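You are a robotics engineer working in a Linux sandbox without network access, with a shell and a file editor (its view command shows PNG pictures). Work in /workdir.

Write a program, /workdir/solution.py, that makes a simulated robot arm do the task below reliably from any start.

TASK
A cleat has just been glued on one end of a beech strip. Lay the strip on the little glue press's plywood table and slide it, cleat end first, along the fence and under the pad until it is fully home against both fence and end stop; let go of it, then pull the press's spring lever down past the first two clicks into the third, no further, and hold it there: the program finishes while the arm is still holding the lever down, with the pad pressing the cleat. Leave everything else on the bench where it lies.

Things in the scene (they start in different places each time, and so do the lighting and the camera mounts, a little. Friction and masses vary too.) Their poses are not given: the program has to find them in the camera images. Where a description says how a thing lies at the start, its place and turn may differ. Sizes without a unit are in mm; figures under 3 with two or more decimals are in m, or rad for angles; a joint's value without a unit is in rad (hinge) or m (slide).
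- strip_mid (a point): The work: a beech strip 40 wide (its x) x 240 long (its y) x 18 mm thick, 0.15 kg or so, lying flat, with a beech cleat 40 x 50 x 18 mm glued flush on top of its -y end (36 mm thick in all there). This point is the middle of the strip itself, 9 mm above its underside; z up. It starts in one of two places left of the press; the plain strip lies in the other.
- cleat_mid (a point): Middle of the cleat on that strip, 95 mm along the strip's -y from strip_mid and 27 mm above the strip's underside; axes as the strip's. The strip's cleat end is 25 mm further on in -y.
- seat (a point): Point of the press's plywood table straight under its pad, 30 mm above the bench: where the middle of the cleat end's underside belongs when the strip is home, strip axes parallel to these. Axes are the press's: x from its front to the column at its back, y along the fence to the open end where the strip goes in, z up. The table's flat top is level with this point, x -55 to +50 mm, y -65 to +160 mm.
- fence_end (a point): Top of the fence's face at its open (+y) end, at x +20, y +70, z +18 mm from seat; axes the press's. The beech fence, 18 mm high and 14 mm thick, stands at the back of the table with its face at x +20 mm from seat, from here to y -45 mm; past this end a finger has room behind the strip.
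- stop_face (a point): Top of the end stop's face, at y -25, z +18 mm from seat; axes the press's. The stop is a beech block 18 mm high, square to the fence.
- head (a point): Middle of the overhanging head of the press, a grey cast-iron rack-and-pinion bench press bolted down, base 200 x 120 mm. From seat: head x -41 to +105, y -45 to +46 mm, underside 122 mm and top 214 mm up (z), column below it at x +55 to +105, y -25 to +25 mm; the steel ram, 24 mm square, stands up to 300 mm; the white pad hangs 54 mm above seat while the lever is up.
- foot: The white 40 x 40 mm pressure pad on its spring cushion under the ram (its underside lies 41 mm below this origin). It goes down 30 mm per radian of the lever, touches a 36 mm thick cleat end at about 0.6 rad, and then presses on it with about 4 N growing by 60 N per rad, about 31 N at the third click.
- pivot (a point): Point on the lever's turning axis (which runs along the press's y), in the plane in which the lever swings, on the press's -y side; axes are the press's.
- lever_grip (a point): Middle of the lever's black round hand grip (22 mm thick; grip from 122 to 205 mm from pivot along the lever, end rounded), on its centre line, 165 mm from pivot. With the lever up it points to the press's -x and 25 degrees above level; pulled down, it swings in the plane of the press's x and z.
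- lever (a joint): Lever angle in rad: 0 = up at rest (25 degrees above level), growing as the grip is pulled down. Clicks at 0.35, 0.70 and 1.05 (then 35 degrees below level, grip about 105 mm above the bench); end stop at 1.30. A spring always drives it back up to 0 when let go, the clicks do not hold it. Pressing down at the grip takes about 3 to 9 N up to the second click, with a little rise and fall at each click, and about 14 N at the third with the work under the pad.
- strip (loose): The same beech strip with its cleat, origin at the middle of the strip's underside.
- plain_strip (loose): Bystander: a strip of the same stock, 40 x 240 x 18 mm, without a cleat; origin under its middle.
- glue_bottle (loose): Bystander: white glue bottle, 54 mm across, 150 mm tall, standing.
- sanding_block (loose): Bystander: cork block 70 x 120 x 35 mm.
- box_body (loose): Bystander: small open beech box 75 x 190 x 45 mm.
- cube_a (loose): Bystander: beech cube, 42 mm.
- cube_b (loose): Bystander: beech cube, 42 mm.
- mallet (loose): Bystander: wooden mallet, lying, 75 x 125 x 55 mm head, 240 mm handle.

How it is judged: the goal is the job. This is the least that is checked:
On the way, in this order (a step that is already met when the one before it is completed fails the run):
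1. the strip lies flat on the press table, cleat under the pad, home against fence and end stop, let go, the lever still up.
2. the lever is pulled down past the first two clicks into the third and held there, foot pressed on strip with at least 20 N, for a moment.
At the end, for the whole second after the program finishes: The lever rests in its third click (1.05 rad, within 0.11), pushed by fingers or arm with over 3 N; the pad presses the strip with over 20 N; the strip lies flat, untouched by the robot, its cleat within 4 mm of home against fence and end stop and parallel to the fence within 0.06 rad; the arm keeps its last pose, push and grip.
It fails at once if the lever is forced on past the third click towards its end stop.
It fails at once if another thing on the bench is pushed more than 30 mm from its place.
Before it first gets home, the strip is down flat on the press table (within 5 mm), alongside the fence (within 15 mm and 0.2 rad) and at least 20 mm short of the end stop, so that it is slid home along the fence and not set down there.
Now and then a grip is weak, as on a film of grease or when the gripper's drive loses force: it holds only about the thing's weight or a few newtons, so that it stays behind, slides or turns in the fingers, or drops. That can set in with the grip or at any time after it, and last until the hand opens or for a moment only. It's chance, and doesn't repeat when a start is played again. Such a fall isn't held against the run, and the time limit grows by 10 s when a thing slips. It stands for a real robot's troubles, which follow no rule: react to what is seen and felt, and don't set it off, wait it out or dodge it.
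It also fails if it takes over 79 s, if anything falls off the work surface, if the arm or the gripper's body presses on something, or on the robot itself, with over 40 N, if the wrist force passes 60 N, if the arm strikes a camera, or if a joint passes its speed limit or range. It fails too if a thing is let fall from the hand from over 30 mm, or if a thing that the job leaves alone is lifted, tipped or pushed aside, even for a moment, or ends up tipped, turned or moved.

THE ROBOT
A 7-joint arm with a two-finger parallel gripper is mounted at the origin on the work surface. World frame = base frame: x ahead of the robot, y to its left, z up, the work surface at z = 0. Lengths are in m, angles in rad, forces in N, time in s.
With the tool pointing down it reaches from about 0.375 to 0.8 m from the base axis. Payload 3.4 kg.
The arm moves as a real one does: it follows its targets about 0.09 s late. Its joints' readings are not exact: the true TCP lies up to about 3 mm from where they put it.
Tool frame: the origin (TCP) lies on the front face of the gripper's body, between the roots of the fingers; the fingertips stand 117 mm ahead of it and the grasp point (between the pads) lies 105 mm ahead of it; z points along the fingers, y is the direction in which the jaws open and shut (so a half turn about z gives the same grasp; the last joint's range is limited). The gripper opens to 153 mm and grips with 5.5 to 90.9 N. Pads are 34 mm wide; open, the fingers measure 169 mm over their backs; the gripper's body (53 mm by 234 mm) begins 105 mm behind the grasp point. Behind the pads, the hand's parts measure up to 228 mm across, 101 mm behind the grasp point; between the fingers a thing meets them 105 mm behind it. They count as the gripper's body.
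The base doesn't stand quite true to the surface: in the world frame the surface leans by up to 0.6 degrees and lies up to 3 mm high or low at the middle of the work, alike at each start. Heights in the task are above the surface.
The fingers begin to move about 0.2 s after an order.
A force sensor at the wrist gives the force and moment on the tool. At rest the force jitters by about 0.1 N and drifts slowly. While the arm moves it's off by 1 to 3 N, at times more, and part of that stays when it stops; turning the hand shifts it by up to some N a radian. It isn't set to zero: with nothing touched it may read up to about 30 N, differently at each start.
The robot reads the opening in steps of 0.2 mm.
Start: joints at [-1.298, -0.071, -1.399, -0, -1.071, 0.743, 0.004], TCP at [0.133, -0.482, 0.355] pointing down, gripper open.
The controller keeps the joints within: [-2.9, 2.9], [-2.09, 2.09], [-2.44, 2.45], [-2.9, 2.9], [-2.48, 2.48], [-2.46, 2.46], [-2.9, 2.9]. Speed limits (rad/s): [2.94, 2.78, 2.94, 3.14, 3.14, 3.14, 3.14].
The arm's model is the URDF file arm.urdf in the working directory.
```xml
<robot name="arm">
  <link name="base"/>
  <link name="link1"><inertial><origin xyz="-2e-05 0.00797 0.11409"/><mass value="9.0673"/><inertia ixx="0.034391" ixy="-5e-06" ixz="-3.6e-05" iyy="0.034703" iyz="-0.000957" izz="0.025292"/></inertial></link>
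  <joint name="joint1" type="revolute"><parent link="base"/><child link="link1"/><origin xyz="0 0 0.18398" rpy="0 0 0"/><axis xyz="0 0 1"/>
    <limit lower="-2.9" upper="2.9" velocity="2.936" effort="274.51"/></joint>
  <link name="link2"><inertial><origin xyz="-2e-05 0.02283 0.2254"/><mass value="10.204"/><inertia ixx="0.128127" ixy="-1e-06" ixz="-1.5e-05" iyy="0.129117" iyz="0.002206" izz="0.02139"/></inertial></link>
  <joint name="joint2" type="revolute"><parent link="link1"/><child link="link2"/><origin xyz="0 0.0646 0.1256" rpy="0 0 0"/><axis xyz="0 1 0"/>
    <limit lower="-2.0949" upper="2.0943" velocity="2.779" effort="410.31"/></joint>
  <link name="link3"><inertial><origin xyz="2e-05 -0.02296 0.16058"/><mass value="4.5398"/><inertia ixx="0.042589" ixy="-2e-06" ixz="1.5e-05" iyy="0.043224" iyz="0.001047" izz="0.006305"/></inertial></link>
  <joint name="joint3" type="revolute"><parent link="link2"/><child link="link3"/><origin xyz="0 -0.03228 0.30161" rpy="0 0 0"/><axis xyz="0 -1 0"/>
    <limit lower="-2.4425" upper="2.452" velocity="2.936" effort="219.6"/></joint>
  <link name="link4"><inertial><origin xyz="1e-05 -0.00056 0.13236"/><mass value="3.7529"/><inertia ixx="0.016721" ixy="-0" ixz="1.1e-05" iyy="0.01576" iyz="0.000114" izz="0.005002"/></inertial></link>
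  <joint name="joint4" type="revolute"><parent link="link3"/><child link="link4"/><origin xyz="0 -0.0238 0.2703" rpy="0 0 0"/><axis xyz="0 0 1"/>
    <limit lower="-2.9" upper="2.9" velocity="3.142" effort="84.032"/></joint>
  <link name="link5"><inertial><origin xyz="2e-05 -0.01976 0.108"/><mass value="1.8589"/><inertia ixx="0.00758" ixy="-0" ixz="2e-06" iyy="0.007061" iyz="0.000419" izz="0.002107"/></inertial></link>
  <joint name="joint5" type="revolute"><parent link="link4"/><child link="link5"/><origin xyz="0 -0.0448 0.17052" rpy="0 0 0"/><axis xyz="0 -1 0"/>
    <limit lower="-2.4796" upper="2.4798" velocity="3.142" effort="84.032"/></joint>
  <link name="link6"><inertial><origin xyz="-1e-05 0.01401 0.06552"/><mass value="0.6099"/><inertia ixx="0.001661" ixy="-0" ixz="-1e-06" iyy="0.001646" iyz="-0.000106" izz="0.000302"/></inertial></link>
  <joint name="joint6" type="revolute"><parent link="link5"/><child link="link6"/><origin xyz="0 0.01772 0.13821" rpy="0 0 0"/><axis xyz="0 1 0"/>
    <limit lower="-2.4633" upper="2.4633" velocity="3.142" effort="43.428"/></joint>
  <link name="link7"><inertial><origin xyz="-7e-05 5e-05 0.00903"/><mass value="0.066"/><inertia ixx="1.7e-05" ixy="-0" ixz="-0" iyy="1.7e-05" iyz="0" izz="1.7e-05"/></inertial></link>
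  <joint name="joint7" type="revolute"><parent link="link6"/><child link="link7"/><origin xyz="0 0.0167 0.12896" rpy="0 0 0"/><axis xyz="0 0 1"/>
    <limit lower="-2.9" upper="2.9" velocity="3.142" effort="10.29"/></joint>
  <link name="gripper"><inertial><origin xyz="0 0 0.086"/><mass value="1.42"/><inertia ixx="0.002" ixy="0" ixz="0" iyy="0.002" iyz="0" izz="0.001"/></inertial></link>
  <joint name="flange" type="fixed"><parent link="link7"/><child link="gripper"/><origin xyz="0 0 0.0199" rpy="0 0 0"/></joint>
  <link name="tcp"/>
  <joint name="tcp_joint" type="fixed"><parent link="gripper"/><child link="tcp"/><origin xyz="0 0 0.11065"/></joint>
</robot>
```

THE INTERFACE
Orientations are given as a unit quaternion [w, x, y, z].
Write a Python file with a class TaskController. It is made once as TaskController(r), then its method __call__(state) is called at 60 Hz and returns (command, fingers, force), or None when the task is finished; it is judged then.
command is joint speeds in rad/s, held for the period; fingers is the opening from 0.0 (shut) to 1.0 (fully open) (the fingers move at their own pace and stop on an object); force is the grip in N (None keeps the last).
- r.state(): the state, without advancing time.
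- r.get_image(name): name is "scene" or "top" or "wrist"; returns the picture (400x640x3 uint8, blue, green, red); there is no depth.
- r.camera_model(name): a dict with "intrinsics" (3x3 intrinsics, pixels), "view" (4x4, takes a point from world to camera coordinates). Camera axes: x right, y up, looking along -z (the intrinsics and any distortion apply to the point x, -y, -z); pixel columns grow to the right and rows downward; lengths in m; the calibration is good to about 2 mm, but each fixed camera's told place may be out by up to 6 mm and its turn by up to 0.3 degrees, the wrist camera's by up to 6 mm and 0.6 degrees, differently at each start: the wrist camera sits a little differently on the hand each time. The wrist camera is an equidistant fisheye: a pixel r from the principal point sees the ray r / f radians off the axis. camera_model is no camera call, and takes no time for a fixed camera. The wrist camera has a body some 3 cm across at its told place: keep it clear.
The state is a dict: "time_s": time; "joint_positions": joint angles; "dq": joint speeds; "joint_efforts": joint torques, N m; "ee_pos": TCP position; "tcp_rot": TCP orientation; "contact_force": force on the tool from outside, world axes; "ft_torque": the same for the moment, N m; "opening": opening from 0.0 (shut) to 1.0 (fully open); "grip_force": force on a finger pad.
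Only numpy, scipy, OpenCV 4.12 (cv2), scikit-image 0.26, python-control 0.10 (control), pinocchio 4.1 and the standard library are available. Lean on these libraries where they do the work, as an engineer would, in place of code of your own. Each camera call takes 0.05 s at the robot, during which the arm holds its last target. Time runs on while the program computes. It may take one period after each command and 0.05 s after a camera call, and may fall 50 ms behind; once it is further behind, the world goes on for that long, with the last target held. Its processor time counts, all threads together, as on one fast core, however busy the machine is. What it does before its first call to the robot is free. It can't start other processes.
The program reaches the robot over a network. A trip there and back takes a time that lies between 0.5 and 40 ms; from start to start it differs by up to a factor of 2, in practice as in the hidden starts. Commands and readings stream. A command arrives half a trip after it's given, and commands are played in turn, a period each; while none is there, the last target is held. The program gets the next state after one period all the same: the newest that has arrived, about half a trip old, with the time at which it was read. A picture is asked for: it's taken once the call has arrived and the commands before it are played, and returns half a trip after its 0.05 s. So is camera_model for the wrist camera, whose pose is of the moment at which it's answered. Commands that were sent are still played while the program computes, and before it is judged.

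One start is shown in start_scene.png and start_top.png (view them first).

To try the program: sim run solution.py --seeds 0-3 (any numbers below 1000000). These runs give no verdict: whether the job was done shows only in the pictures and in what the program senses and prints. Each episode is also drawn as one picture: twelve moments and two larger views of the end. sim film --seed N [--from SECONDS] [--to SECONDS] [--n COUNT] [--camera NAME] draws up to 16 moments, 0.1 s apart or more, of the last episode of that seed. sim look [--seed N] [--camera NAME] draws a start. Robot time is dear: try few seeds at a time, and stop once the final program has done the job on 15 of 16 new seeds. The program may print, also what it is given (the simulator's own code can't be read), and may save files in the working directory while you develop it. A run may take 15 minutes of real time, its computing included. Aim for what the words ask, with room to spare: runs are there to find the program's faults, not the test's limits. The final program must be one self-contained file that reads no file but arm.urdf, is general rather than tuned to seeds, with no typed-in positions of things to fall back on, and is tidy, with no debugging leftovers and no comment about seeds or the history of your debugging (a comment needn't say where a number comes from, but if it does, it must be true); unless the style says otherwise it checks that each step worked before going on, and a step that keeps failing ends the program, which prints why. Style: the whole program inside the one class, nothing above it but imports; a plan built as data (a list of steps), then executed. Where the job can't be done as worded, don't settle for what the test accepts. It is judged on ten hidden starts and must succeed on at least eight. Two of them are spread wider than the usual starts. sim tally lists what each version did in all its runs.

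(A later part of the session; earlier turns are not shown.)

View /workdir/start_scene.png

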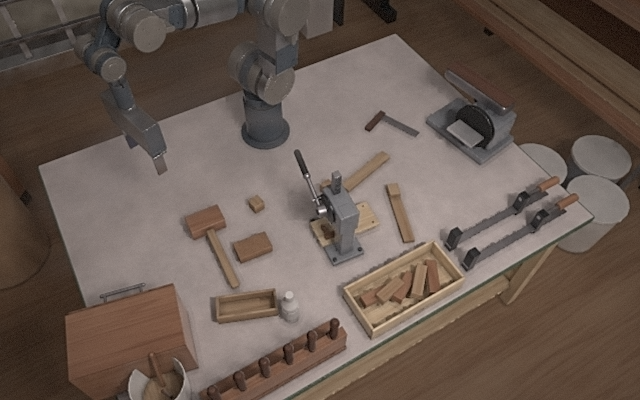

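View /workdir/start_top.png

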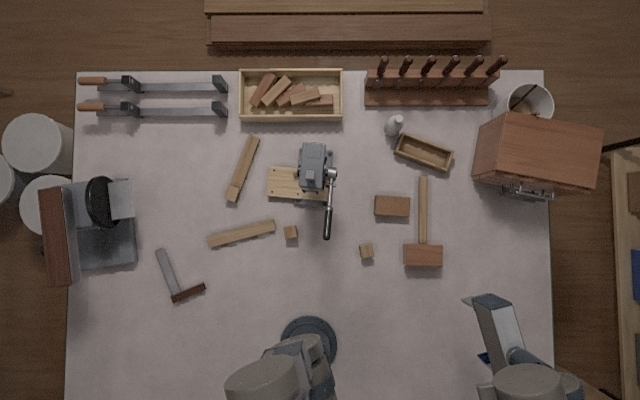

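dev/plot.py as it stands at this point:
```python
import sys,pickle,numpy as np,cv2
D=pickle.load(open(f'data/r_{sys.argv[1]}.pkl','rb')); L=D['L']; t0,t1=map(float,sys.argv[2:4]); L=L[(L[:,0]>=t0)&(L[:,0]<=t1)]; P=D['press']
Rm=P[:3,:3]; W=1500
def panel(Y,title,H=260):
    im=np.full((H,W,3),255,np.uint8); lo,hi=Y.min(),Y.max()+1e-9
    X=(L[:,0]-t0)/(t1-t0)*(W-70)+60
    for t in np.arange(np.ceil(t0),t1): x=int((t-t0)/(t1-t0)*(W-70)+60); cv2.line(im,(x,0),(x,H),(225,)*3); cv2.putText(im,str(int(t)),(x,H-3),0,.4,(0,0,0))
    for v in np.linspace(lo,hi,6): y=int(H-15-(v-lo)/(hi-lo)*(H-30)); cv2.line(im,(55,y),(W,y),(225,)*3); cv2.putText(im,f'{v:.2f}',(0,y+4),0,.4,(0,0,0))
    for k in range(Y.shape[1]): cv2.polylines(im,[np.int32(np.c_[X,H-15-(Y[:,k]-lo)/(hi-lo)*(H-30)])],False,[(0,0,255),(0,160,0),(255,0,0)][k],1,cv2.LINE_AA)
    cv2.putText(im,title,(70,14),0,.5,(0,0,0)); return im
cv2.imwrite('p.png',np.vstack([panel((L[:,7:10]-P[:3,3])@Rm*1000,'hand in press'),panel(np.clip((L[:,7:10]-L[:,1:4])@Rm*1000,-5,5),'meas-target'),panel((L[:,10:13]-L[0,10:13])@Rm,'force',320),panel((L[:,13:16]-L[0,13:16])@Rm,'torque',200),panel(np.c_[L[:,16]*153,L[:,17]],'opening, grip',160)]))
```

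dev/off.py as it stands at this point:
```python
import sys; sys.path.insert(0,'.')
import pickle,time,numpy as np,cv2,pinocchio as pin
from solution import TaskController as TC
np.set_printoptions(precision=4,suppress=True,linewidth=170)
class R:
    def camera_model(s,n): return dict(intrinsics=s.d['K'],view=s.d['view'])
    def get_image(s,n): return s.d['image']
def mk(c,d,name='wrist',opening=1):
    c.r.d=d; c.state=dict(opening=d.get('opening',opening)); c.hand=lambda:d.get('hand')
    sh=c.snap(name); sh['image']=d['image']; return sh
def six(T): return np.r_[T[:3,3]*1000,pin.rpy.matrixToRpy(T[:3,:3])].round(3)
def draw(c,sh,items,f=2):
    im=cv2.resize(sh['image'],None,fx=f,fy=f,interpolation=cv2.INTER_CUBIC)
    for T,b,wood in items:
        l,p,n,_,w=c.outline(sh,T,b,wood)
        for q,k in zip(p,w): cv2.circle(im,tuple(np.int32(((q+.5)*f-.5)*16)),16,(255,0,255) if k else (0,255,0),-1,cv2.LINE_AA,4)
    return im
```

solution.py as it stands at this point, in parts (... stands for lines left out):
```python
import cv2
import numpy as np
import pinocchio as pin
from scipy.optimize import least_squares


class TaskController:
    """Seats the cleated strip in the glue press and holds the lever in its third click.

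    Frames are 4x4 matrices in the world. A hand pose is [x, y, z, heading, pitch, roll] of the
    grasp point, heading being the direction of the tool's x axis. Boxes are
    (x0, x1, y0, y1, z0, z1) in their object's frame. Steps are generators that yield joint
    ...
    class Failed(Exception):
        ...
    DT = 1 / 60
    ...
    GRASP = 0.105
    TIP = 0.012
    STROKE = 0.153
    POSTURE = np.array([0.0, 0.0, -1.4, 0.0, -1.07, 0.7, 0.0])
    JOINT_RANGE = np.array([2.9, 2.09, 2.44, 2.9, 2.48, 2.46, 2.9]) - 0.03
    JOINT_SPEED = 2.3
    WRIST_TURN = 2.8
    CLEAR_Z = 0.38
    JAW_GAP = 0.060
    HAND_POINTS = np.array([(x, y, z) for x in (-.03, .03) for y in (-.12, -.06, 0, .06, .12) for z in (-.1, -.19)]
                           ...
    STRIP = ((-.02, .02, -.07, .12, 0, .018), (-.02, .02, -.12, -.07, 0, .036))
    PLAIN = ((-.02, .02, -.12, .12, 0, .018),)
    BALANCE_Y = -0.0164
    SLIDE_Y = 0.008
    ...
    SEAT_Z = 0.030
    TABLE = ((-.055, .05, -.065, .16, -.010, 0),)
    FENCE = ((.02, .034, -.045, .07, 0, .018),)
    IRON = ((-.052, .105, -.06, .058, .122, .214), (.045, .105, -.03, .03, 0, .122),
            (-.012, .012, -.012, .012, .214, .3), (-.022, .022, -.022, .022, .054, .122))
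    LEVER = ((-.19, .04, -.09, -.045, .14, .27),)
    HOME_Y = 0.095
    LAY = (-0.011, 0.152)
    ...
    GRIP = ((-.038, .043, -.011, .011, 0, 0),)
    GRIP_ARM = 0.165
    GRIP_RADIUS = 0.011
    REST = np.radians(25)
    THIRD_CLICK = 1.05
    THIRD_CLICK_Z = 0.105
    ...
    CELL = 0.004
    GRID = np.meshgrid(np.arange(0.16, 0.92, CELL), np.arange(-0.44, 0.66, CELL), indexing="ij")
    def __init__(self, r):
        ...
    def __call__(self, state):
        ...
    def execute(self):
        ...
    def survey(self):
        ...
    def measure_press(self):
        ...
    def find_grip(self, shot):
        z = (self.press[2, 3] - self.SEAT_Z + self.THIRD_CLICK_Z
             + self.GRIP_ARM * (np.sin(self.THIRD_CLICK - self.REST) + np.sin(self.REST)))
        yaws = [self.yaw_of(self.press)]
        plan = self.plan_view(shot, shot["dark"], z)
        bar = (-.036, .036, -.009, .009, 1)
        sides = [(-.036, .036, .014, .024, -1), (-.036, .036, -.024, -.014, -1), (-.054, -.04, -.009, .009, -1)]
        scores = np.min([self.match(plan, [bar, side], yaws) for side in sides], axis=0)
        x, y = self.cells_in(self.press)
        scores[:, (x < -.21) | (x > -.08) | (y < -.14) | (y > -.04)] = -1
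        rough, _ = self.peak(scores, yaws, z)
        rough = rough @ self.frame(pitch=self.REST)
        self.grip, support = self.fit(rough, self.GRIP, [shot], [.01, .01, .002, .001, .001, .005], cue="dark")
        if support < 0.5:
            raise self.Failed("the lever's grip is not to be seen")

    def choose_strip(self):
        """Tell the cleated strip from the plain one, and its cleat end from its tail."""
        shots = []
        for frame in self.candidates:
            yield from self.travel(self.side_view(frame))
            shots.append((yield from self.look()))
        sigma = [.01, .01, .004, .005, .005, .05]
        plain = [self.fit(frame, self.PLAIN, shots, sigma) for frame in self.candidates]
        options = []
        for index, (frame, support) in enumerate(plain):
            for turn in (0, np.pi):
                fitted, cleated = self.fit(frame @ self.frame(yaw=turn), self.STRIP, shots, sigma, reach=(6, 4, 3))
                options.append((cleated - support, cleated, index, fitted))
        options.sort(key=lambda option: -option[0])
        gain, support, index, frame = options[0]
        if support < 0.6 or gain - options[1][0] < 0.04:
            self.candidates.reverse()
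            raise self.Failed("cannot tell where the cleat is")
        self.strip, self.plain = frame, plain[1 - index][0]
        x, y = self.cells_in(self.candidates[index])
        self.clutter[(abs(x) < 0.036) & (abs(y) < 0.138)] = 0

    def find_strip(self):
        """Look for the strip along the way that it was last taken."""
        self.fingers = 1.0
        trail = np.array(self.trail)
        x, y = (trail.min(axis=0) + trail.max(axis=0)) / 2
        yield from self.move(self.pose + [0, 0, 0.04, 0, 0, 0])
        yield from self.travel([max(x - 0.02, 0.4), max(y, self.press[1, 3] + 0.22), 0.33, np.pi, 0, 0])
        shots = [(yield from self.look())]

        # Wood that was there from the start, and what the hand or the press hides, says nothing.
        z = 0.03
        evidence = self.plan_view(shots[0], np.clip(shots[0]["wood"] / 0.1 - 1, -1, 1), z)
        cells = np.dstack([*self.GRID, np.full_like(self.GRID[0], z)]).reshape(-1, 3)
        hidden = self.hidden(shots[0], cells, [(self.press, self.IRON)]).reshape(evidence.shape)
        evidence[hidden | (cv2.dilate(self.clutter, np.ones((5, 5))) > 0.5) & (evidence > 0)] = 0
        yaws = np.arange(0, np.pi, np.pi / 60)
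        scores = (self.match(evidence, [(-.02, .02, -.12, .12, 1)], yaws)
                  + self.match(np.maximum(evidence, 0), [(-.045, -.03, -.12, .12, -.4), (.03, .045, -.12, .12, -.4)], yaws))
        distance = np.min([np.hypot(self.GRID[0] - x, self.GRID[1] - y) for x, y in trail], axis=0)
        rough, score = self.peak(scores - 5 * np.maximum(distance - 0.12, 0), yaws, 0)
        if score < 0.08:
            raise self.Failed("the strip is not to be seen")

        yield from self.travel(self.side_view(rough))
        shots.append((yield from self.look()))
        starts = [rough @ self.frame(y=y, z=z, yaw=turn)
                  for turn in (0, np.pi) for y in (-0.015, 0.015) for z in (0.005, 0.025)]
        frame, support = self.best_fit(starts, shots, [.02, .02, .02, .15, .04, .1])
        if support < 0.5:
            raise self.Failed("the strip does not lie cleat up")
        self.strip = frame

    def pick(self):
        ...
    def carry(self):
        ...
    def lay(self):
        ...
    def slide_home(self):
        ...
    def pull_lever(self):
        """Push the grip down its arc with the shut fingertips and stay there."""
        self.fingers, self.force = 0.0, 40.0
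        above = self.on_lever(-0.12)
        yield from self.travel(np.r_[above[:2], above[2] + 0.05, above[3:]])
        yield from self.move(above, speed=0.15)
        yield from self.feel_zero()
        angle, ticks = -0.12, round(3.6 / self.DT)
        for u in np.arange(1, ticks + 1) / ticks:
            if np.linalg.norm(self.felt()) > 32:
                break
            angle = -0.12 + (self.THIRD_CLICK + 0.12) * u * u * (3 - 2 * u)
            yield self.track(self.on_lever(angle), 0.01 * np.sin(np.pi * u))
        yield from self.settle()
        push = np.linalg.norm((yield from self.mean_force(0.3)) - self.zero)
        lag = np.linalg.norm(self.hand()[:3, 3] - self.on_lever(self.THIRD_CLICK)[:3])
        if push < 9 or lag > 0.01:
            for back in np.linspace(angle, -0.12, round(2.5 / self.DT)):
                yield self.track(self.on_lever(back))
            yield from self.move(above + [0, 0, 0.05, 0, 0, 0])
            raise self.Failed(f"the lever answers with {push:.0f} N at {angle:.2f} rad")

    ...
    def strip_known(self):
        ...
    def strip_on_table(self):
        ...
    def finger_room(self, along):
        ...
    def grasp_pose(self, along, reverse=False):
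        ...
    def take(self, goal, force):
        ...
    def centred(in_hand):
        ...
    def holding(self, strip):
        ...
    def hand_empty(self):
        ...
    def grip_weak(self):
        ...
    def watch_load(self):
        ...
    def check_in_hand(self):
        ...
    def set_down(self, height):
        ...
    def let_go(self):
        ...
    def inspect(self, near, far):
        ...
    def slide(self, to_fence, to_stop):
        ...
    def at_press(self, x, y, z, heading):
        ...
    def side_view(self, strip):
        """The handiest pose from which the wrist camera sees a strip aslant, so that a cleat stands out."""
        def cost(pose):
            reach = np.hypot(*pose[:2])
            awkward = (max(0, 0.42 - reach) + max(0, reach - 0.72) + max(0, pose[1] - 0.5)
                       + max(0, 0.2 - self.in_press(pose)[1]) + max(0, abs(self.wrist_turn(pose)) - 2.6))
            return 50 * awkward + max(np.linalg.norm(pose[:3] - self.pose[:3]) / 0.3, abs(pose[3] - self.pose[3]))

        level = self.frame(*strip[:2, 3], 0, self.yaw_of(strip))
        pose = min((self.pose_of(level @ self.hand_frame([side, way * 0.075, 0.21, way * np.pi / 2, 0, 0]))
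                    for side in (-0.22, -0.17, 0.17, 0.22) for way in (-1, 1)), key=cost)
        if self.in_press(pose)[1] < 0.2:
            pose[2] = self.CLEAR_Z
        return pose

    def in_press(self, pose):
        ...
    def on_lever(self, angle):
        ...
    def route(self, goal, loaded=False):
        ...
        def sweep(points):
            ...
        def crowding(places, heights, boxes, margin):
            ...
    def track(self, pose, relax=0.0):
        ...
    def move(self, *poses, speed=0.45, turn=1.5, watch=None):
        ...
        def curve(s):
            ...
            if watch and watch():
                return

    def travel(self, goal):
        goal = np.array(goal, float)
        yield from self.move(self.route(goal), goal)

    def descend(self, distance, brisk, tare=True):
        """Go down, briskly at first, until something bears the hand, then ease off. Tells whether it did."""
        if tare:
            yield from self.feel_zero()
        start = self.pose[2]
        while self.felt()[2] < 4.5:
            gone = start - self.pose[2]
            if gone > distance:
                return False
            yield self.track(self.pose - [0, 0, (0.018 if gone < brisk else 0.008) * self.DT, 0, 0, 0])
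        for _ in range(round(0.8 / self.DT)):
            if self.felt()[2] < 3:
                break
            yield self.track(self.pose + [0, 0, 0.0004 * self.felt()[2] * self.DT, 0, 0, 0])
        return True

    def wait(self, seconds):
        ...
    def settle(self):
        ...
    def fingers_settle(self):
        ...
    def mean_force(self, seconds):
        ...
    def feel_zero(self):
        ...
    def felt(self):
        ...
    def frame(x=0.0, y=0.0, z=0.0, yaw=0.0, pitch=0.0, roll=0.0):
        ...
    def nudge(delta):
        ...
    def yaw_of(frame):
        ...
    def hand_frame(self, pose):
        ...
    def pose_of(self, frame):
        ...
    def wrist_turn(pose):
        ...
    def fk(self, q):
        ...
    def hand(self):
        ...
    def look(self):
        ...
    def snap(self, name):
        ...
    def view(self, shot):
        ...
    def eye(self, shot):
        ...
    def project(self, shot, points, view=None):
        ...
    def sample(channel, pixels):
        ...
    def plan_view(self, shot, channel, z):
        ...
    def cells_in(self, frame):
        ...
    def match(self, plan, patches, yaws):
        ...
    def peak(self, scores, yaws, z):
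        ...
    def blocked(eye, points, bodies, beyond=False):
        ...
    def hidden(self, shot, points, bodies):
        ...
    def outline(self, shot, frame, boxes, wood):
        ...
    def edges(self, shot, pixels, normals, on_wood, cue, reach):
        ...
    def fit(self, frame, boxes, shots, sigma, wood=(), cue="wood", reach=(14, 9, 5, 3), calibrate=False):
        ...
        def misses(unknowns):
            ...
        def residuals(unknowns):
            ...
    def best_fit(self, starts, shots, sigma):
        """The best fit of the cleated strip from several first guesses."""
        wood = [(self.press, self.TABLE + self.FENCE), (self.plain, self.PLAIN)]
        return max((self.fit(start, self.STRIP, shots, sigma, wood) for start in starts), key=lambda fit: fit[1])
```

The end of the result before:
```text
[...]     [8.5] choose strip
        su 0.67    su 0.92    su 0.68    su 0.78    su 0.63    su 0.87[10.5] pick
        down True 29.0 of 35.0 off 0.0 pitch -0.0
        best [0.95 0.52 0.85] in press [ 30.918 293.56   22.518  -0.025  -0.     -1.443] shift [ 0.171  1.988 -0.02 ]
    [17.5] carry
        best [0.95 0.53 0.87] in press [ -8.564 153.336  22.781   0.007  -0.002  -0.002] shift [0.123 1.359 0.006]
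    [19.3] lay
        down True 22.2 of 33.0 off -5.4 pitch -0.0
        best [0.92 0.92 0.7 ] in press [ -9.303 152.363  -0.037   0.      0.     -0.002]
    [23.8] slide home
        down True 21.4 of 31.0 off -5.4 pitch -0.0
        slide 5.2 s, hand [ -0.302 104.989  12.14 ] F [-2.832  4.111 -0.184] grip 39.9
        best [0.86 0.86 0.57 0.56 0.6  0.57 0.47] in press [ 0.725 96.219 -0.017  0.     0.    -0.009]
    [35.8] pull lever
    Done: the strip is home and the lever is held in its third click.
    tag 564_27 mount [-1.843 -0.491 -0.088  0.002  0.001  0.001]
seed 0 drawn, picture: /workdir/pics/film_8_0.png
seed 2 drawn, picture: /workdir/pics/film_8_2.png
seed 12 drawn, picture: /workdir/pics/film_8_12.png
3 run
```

```bash
cd /workdir; python3 dev/lev.py 541_-204 516_-190 564_27; python3 dev/plot.py 541_-204 26 45; cat > dev/ch.py <<'E'
import sys; sys.path.insert(0,'dev')
from off import *
D=pickle.load(open(f'data/r_{sys.argv[1]}.pkl','rb')); c=TC(R()); c.press=D['press']; ims=[]
F=[f for f in D['fits'] if f['step']=='choose strip']; c.mount=F[0]['mount']
for k in range(0,len(F),6):
  G=F[k:k+6]; ims.append(np.hstack([draw(c,mk(c,D['shots'][i]),[(f['T'],f['boxes'],[]) for f in (max([G[0],G[2],G[3]],key=lambda f:f['su']),max([G[1],G[4],G[5]],key=lambda f:f['su']))])[:560,100:1100] for i in G[0]['ids']]))
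  for f in G: print(six(f['T']),f['su'])
cv2.imwrite('m.png',np.vstack(ims))
E
python3 dev/ch.py 564_27
```

View /workdir/m.png

View /workdir/p.png

```text
541_-204 first -0.042 peaks [0.08 0.44 0.82] dips [0.26 0.58 0.96] end 1.045 N 12.4 along 2.6 r 0.1649
516_-190 first -0.047 peaks [0.05 0.44 0.86] dips [0.26 0.58 1.  ] end 1.045 N 10.9 along 1.7 r 0.1649
564_27 first -0.038 peaks [0.05 0.45 0.84] dips [0.23 0.59 0.97] end 1.046 N 9.5 along -0.0 r 0.1651
[440.594 272.601   2.156   0.      0.      0.19 ] 0.8035764555651926
[632.557 318.886   6.949   0.001  -0.      1.568] 0.7235387404303378
[440.742 272.753   2.78    0.001   0.001   0.189] 0.6324705382792067
[439.668 270.642  -1.053   0.001  -0.001  -2.951] 0.8096112979654528
[632.389 319.345   8.192   0.002  -0.      1.561] 0.5866170847852391
[635.157 318.917   6.534  -0.003  -0.     -1.576] 0.7011028935558535
[633.206 316.639   2.335   0.003  -0.      1.56 ] 0.6738280550805743
[439.434 269.917  -1.717  -0.002   0.      0.193] 0.9189220793716393
[629.841 316.53    1.809   0.005  -0.001   1.556] 0.6784404357963316
[635.158 316.607   1.522  -0.003   0.001  -1.578] 0.7806602775148792
[437.291 269.334  -6.231  -0.002   0.      0.192] 0.6311696577066205
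[439.109 269.718  -2.386   0.003  -0.     -2.947] 0.8686562100291474
```

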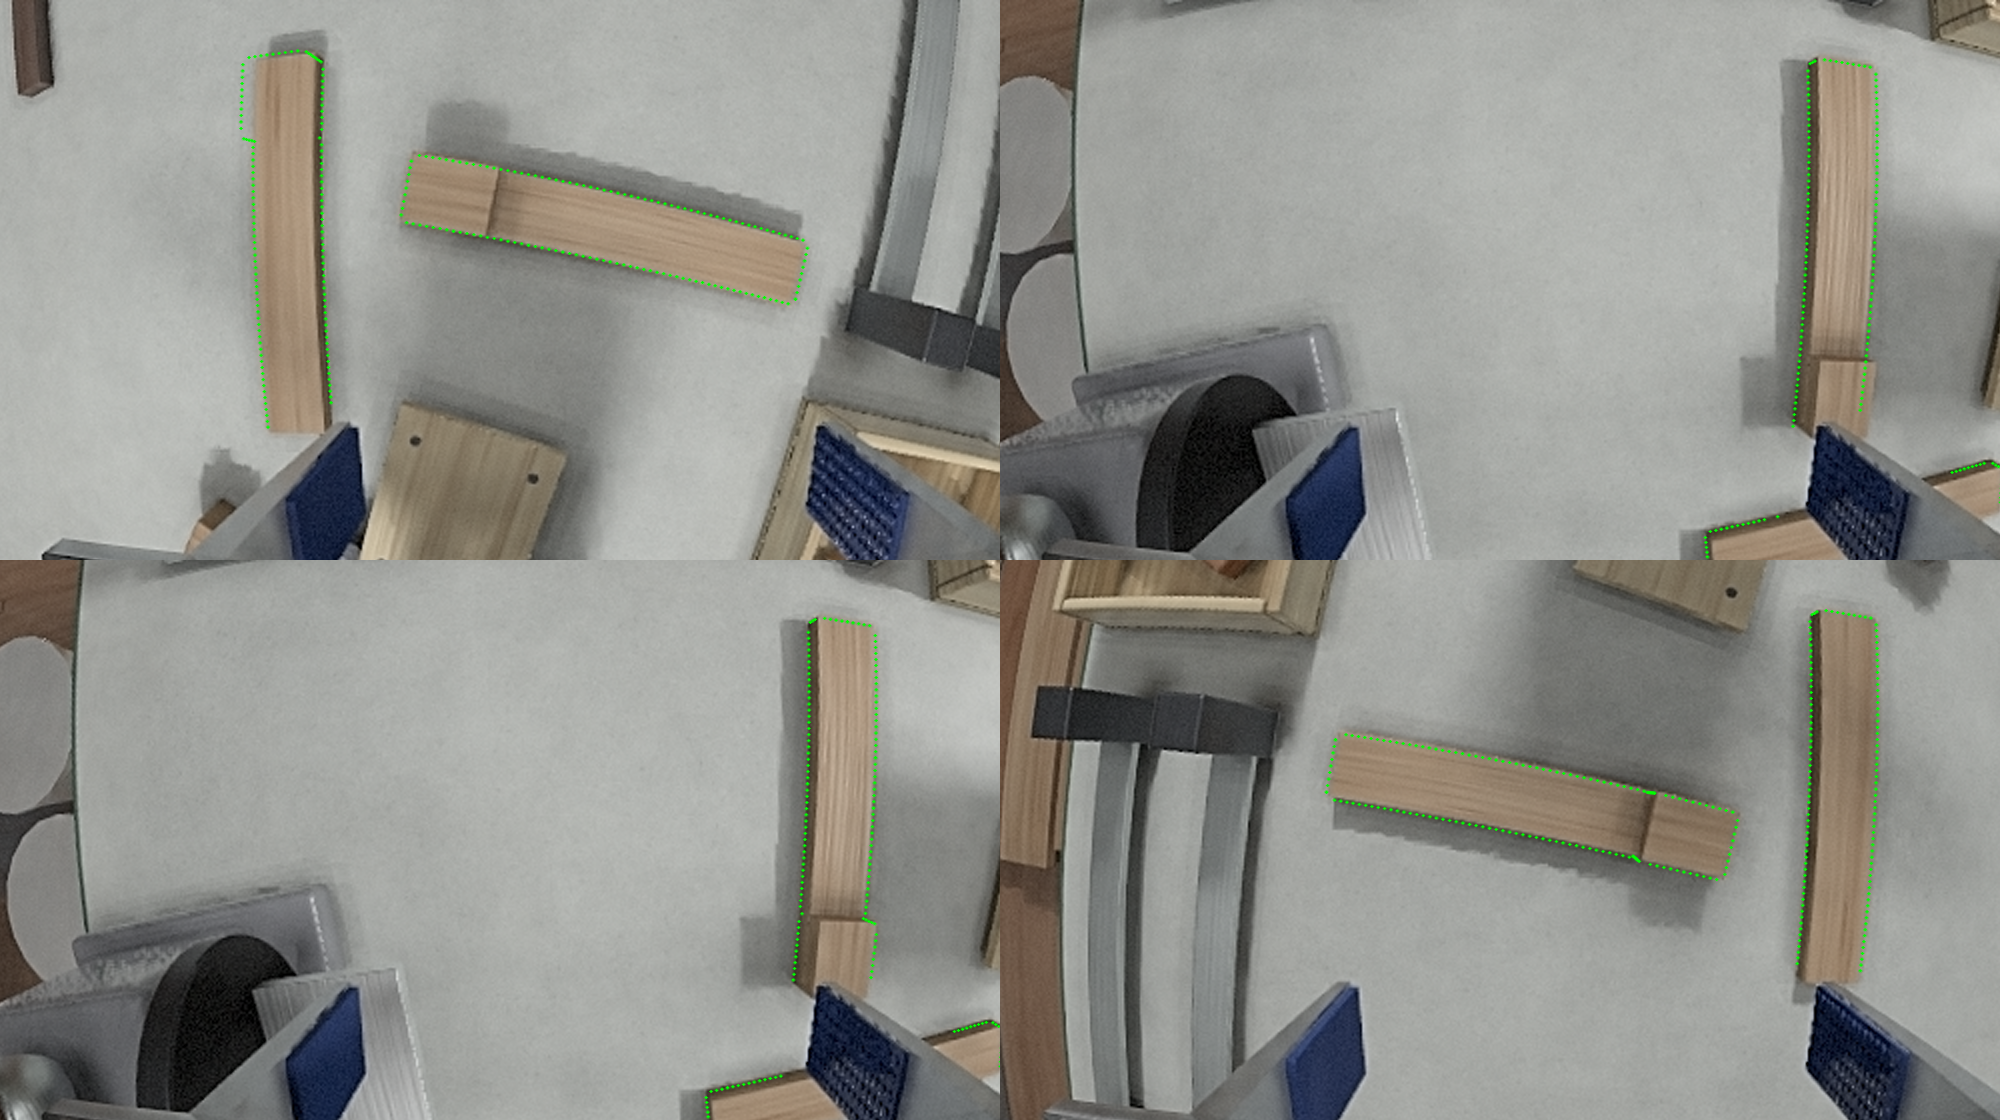

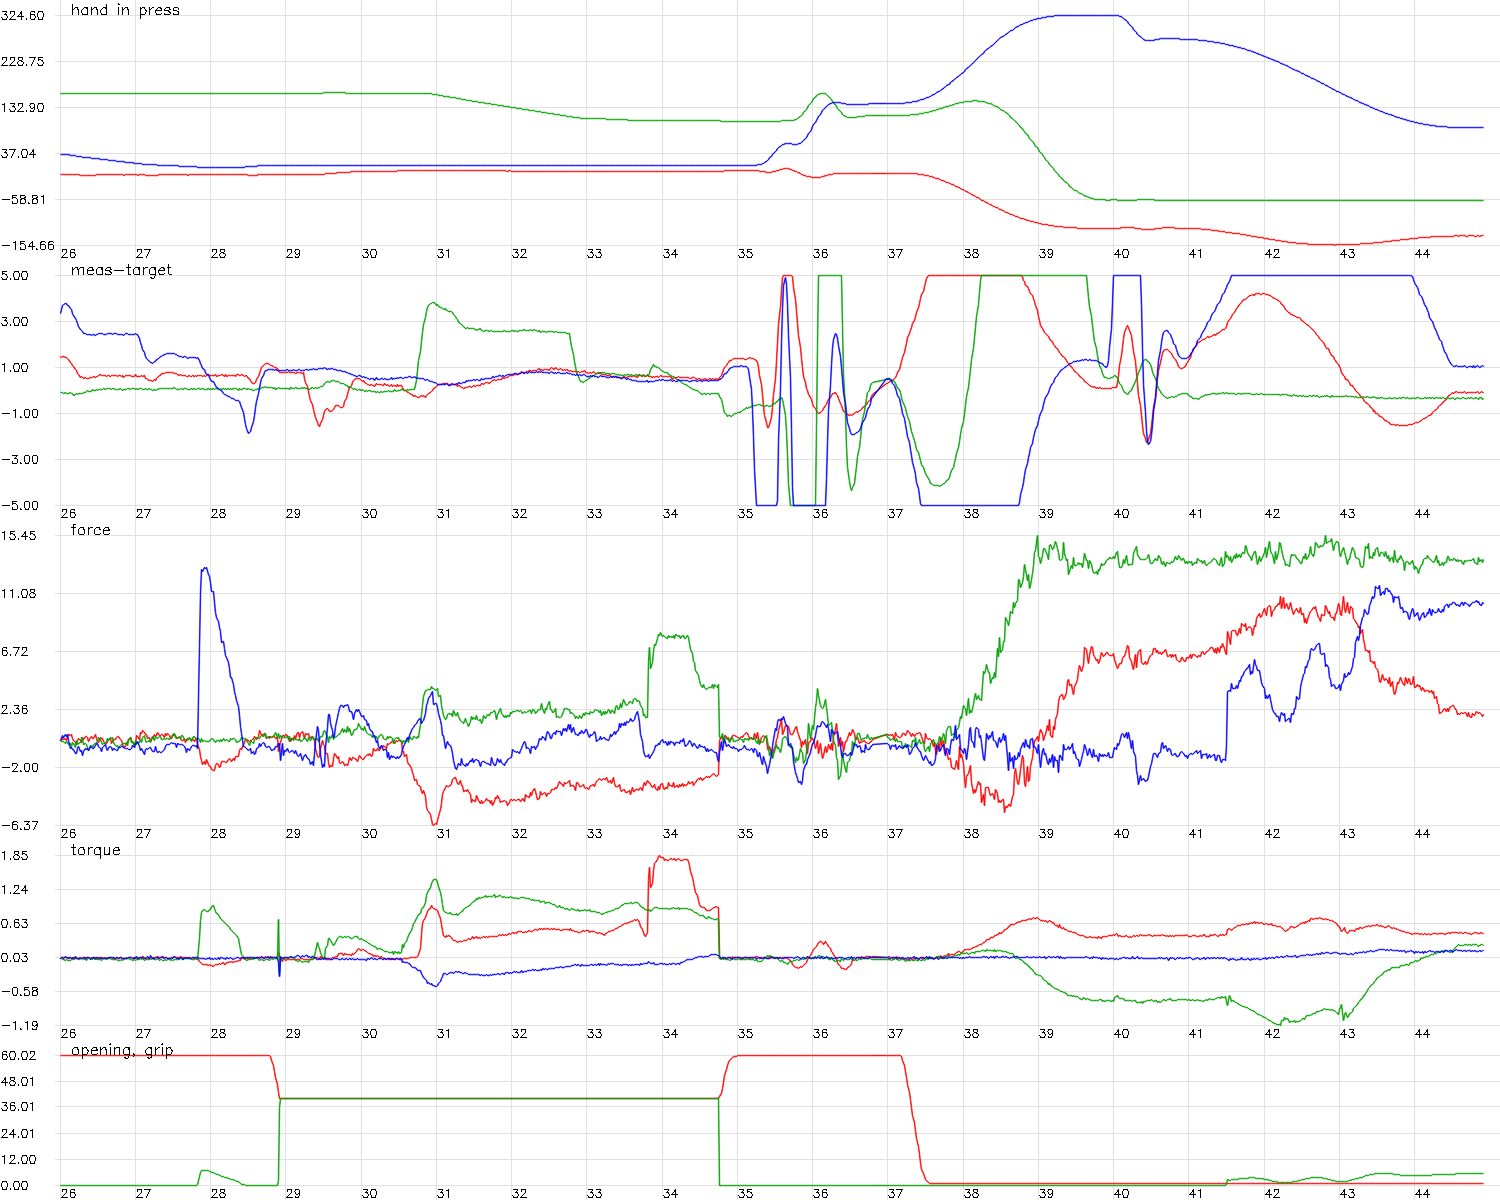

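```bash
cd /workdir; cat > dev/ed.py <<'E'
class Ed:
    def __init__(s,f): s.f=f; s.s=open(f).read()
    def between(s,a,b,new): i=s.s.index(a); j=s.s.index(b,i); s.s=s.s[:i]+new+s.s[j:]
    def rep(s,a,b): assert s.s.count(a)==1,(s.s.count(a),a); s.s=s.s.replace(a,b)
    def save(s): open(s.f,'w').write(s.s)
E
python3 - <<'E'
import sys; sys.path.insert(0,'dev')
from ed import Ed
e=Ed('solution.py')
e.between("        plain = [self.fit(frame, self.PLAIN","        x, y = self.cells_in(self.candidates[index])",'''        frames = [self.fit(frame, self.PLAIN, shots, sigma)[0] for frame in self.candidates]
        steps = np.array([self.cleat_steps(frame, shot) for frame, shot in zip(frames, shots)])
        index, end = np.unravel_index(steps.argmax(), steps.shape)
        strip, support = self.fit(frames[index] @ self.frame(yaw=end * np.pi), self.STRIP, shots, sigma)
        if support < 0.5 or steps.max() - np.sort(steps, axis=None)[-2] < 0.35:
            self.candidates.reverse()
            raise self.Failed("cannot tell where the cleat is")
        self.strip, self.plain = strip, frames[1 - index]
''')
e.between("        starts = [rough @ self.frame(y=y, z=z, yaw=turn)","        if support < 0.5:\n            raise self.Failed(\"the strip does not lie",'''        sigma = [.02, .02, .02, .15, .04, .1]
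        starts = [rough @ self.frame(y=y, z=z, yaw=turn)
                  for turn in (0, np.pi) for y in (-0.015, 0.015) for z in (0.005, 0.025)]
        frame, support = self.best_fit(starts, shots, sigma)
        here, there = self.cleat_steps(frame, shots[1])
        if there > here + 0.35:
            frame, support = self.best_fit([frame @ self.frame(yaw=np.pi)], shots, sigma)
''')
e.rep("[side, way * 0.075, 0.21,","[side, way * 0.088, 0.23,")
e.rep("for side in (-0.22, -0.17, 0.17, 0.22)","for side in (-0.24, -0.19, 0.19, 0.24)")
e.rep("return 50 * awkward + max(","return 50 * awkward + 10 * (np.linalg.norm(pose - self.pose) < 0.01) + max(")
e.rep('''        yield from self.travel(np.r_[above[:2], above[2] + 0.05, above[3:]])
        yield from self.move(above, speed=0.15)
        yield from self.feel_zero()
''','''        # The force reading depends on how the hand leans, so it is zeroed with the lean it will end in.
        yield from self.travel(np.r_[above[:2], above[2] + 0.05, self.on_lever(self.THIRD_CLICK)[3:]])
        yield from self.feel_zero()
        yield from self.move(above, speed=0.15)
''')
e.rep("if push < 9 or","if push < 7 or")
e.rep("> 32:","> 35:")
e.rep('''        wood = [(self.press, self.TABLE + self.FENCE), (self.plain, self.PLAIN)]
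        return max((self.fit(start, self.STRIP, shots, sigma, wood) for start in starts), key=lambda fit: fit[1])
''','''        fits = [self.fit(start, self.STRIP, shots, sigma, self.other_wood()) for start in starts]
        return max(fits, key=lambda fit: fit[1])

    def other_wood(self):
        return [(self.press, self.TABLE + self.FENCE)] + ([] if self.plain is None else [(self.plain, self.PLAIN)])

    def cleat_steps(self, frame, shot):
        """For a strip's -y and +y ends in a side view: how much of the far edge stands a cleat's height
        above the line of the edge's middle part (0 to 1)."""
        eye = self.eye(shot)
        far = -0.02 * np.sign((eye - frame[:3, 3]) @ frame[:3, 0])
        y = np.linspace(-0.112, 0.112, 57)
        low, high = (np.c_[np.full_like(y, far), y, np.full_like(y, z)] @ frame[:3, :3].T + frame[:3, 3]
                     for z in (0.018, 0.036))
        pixels = self.project(shot, low)
        rise = self.project(shot, high) - pixels
        normals = np.gradient(pixels, axis=0) @ [[0, 1], [-1, 0]]
        normals *= (np.sign(np.sum(normals * rise, axis=1)) / np.linalg.norm(normals, axis=1))[:, None]
        step = np.sum(normals * rise, axis=1)
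        on_wood = self.blocked(eye, low + frame[:3, 0] * far / 10, self.other_wood(), beyond=True)
        base, found = self.edges(shot, pixels, normals, on_wood, "wood", 5)
        middle = found & (abs(y) < 0.062)
        if middle.sum() < 8:
            return 0.0, 0.0
        slope, offset = theilslopes(base[middle], y[middle])[:2]
        top, found = self.edges(shot, pixels + (offset + slope * y + step / 2)[:, None] * normals, normals, on_wood, "wood", 7)
        raised = found & (abs(top / step - 0.5) < 0.4)
        return raised[y < -0.074].mean(), raised[y > 0.074].mean()
''')
e.rep("import least_squares\n","import least_squares\nfrom scipy.stats import theilslopes\n")
e.save()
e=Ed('dev/dbg.py')
e.rep("    def descend(",'''    def cleat_steps(s,*a):
        v=super().cleat_steps(*a); print('    steps',np.round(v,2),end=''); return v
    def descend(''')
e.save()
E
cat > dev/t2.py <<'E'
import sys,glob; sys.path.insert(0,'dev')
from off import *
for f in sorted(glob.glob('data/r_*.pkl')):
    D=pickle.load(open(f,'rb')); c=TC(R()); c.press=D['press']
    F=[f for f in D['fits'] if f['step']=='choose strip' and f['boxes']==c.PLAIN]; c.mount=F[0]['mount']
    print(f,[np.round(c.cleat_steps(g['T'],mk(c,D['shots'][g['ids'][k%2]])),2) for k,g in enumerate(F)])
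E
python3 dev/t2.py; sim run dev/dbg.py --seeds 15,18,22
```

```text
data/r_516_-190.pkl [array([0., 0.]), array([0., 1.])]
data/r_541_-204.pkl [array([0., 0.]), array([1., 0.])]
data/r_564_27.pkl [array([0., 0.]), array([0., 1.]), array([0., 1.]), array([0., 0.])]
data/r_601_24.pkl [array([0., 0.]), array([1., 0.])]
seed 15: ran (47.13 s, 0.42 s of it while the program computed)
  peaks (forces smoothed over 0.04 s; joint_speed as a share of its limit): {'wrist_N': 14.88, 'joint_speed': 0.64}
  printed:
    [0.0] survey
    [0.1] measure press
        fit 0.91 [-4.562 -0.574  1.396 -0.023]    fit 0.85 [-135.815  -61.001  238.1      0.   ]
    [5.3] choose strip
        su 0.96    su 0.83    steps [0. 0.]    steps [1. 0.]    su 0.82[8.3] pick
        down True 28.6 of 35.0 off 0.0 pitch 0.0
        best [0.99 0.56 0.91] in press [-223.643  434.372   19.684    0.039    0.       2.014] shift [2.051 0.189 0.036]
    [16.6] carry
        best [0.95 0.53 0.85] in press [-12.211 155.26   21.823  -0.027  -0.001   0.   ] shift [ 2.134  0.217 -0.027]
    [18.9] lay
        down True 20.4 of 33.0 off -4.9 pitch -0.0
        down True 0.7 of 10.6 off -4.9 pitch -0.0
        best [0.88 0.88 0.61] in press [-11.648 153.49   -0.645   0.     -0.      0.004]
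    [24.1] slide home
        down True 22.7 of 31.0 off -4.9 pitch -0.0
        slide 6.2 s, hand [  1.973 102.667  10.771] F [-3.     4.148 -0.211] grip 40.0
        best [0.8  0.81 0.61 0.58 0.52 0.58 0.53] in press [ 1.034 95.238 -0.028  0.    -0.     0.001]
    [37.4] pull lever
    Done: the strip is home and the lever is held in its third click.
    tag 535_-103 mount [-3.638 -1.348  0.221 -0.003  0.004  0.   ]
seed 18: ran (48.38 s, 0.47 s of it while the program computed)
  peaks (forces smoothed over 0.04 s; joint_speed as a share of its limit): {'wrist_N': 12.57, 'joint_speed': 0.72}
  printed:
    [0.0] survey
    [0.1] measure press
        fit 0.83 [-1.101 -4.604  3.318 -0.009]    fit 0.83 [-138.837  -57.929  239.441   -0.   ]
    [5.5] choose strip
        su 0.92    su 0.82    steps [0. 0.]    steps [1. 0.]    su 0.88[8.2] pick
        down True 29.8 of 35.0 off 0.0 pitch 0.25
        best [0.98 0.47 0.45] in press [-174.928  372.951   15.642    0.005   -0.001    2.496] shift [4.692 0.236 0.003]
    [15.3] carry
        best [0.82 0.86 0.83] in press [-12.722 140.753  19.745  -0.033  -0.002   0.003] shift [-11.555  -0.608  -0.033]
    [17.9] lay
        down True 24.8 of 33.0 off -6.1 pitch 0.25
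        best [0.61 0.72 0.74] in press [ -9.025 166.216  -0.723   0.     -0.     -0.003]
    [25.5] slide home
        down True 23.6 of 31.0 off -6.1 pitch 0.0
        slide 5.9 s, hand [  0.233 105.662   8.537] F [-2.682  4.29  -0.738] grip 39.9
        best [0.87 0.86 0.81 0.57 0.54 0.51 0.52 0.41] in press [ 0.952 97.4   -0.135  0.    -0.    -0.006]
    [38.6] pull lever
    Done: the strip is home and the lever is held in its third click.
    tag 558_-28 mount [ 0.276 -1.122  0.727 -0.006  0.     0.   ]
seed 22: ran (43.32 s, 0.45 s of it while the program computed)
  peaks (forces smoothed over 0.04 s; joint_speed as a share of its limit): {'wrist_N': 14.57, 'joint_speed': 0.6}
  printed:
    [0.0] survey
    [0.1] measure press
        fit 0.91 [-1.668  4.799 -1.635 -0.006]    fit 0.83 [-138.609  -57.654  237.566   -0.001]
    [5.2] choose strip
        su 0.92    su 0.72    steps [0. 0.]    steps [1. 0.]    su 0.93[7.7] pick
        down True 22.3 of 35.0 off 0.0 pitch -0.0
        best [0.97 0.56 0.85] in press [ 32.024 402.012  28.986  -0.003   0.001   0.008] shift [-4.303  0.355 -0.003]
    [13.7] carry
        best [0.92 0.51 0.77] in press [-11.974 148.969  28.16    0.011  -0.001  -0.   ] shift [-4.328  0.235  0.011]
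    [15.4] lay
        down True 27.2 of 33.0 off 1.3 pitch -0.0
        best [0.81 0.8  0.53] in press [-11.249 148.668  -0.665   0.      0.      0.006]
    [20.4] slide home
        down True 25.8 of 31.0 off 1.3 pitch -0.0
        slide 5.8 s, hand [  1.701 103.368  13.872] F [-3.483  4.041 -0.966] grip 39.9
        best [0.92 0.92 0.64 0.61 0.56 0.59 0.59] in press [ 1.373 95.82  -0.1    0.     0.    -0.003]
    [33.5] pull lever
    Done: the strip is home and the lever is held in its third click.
    tag 525_-59 mount [ 1.052 -1.639 -0.604  0.001 -0.002  0.001]
seed 15 drawn, picture: /workdir/pics/film_11_15.png
seed 18 drawn, picture: /workdir/pics/film_11_18.png
seed 22 drawn, picture: /workdir/pics/film_11_22.png
3 run
```

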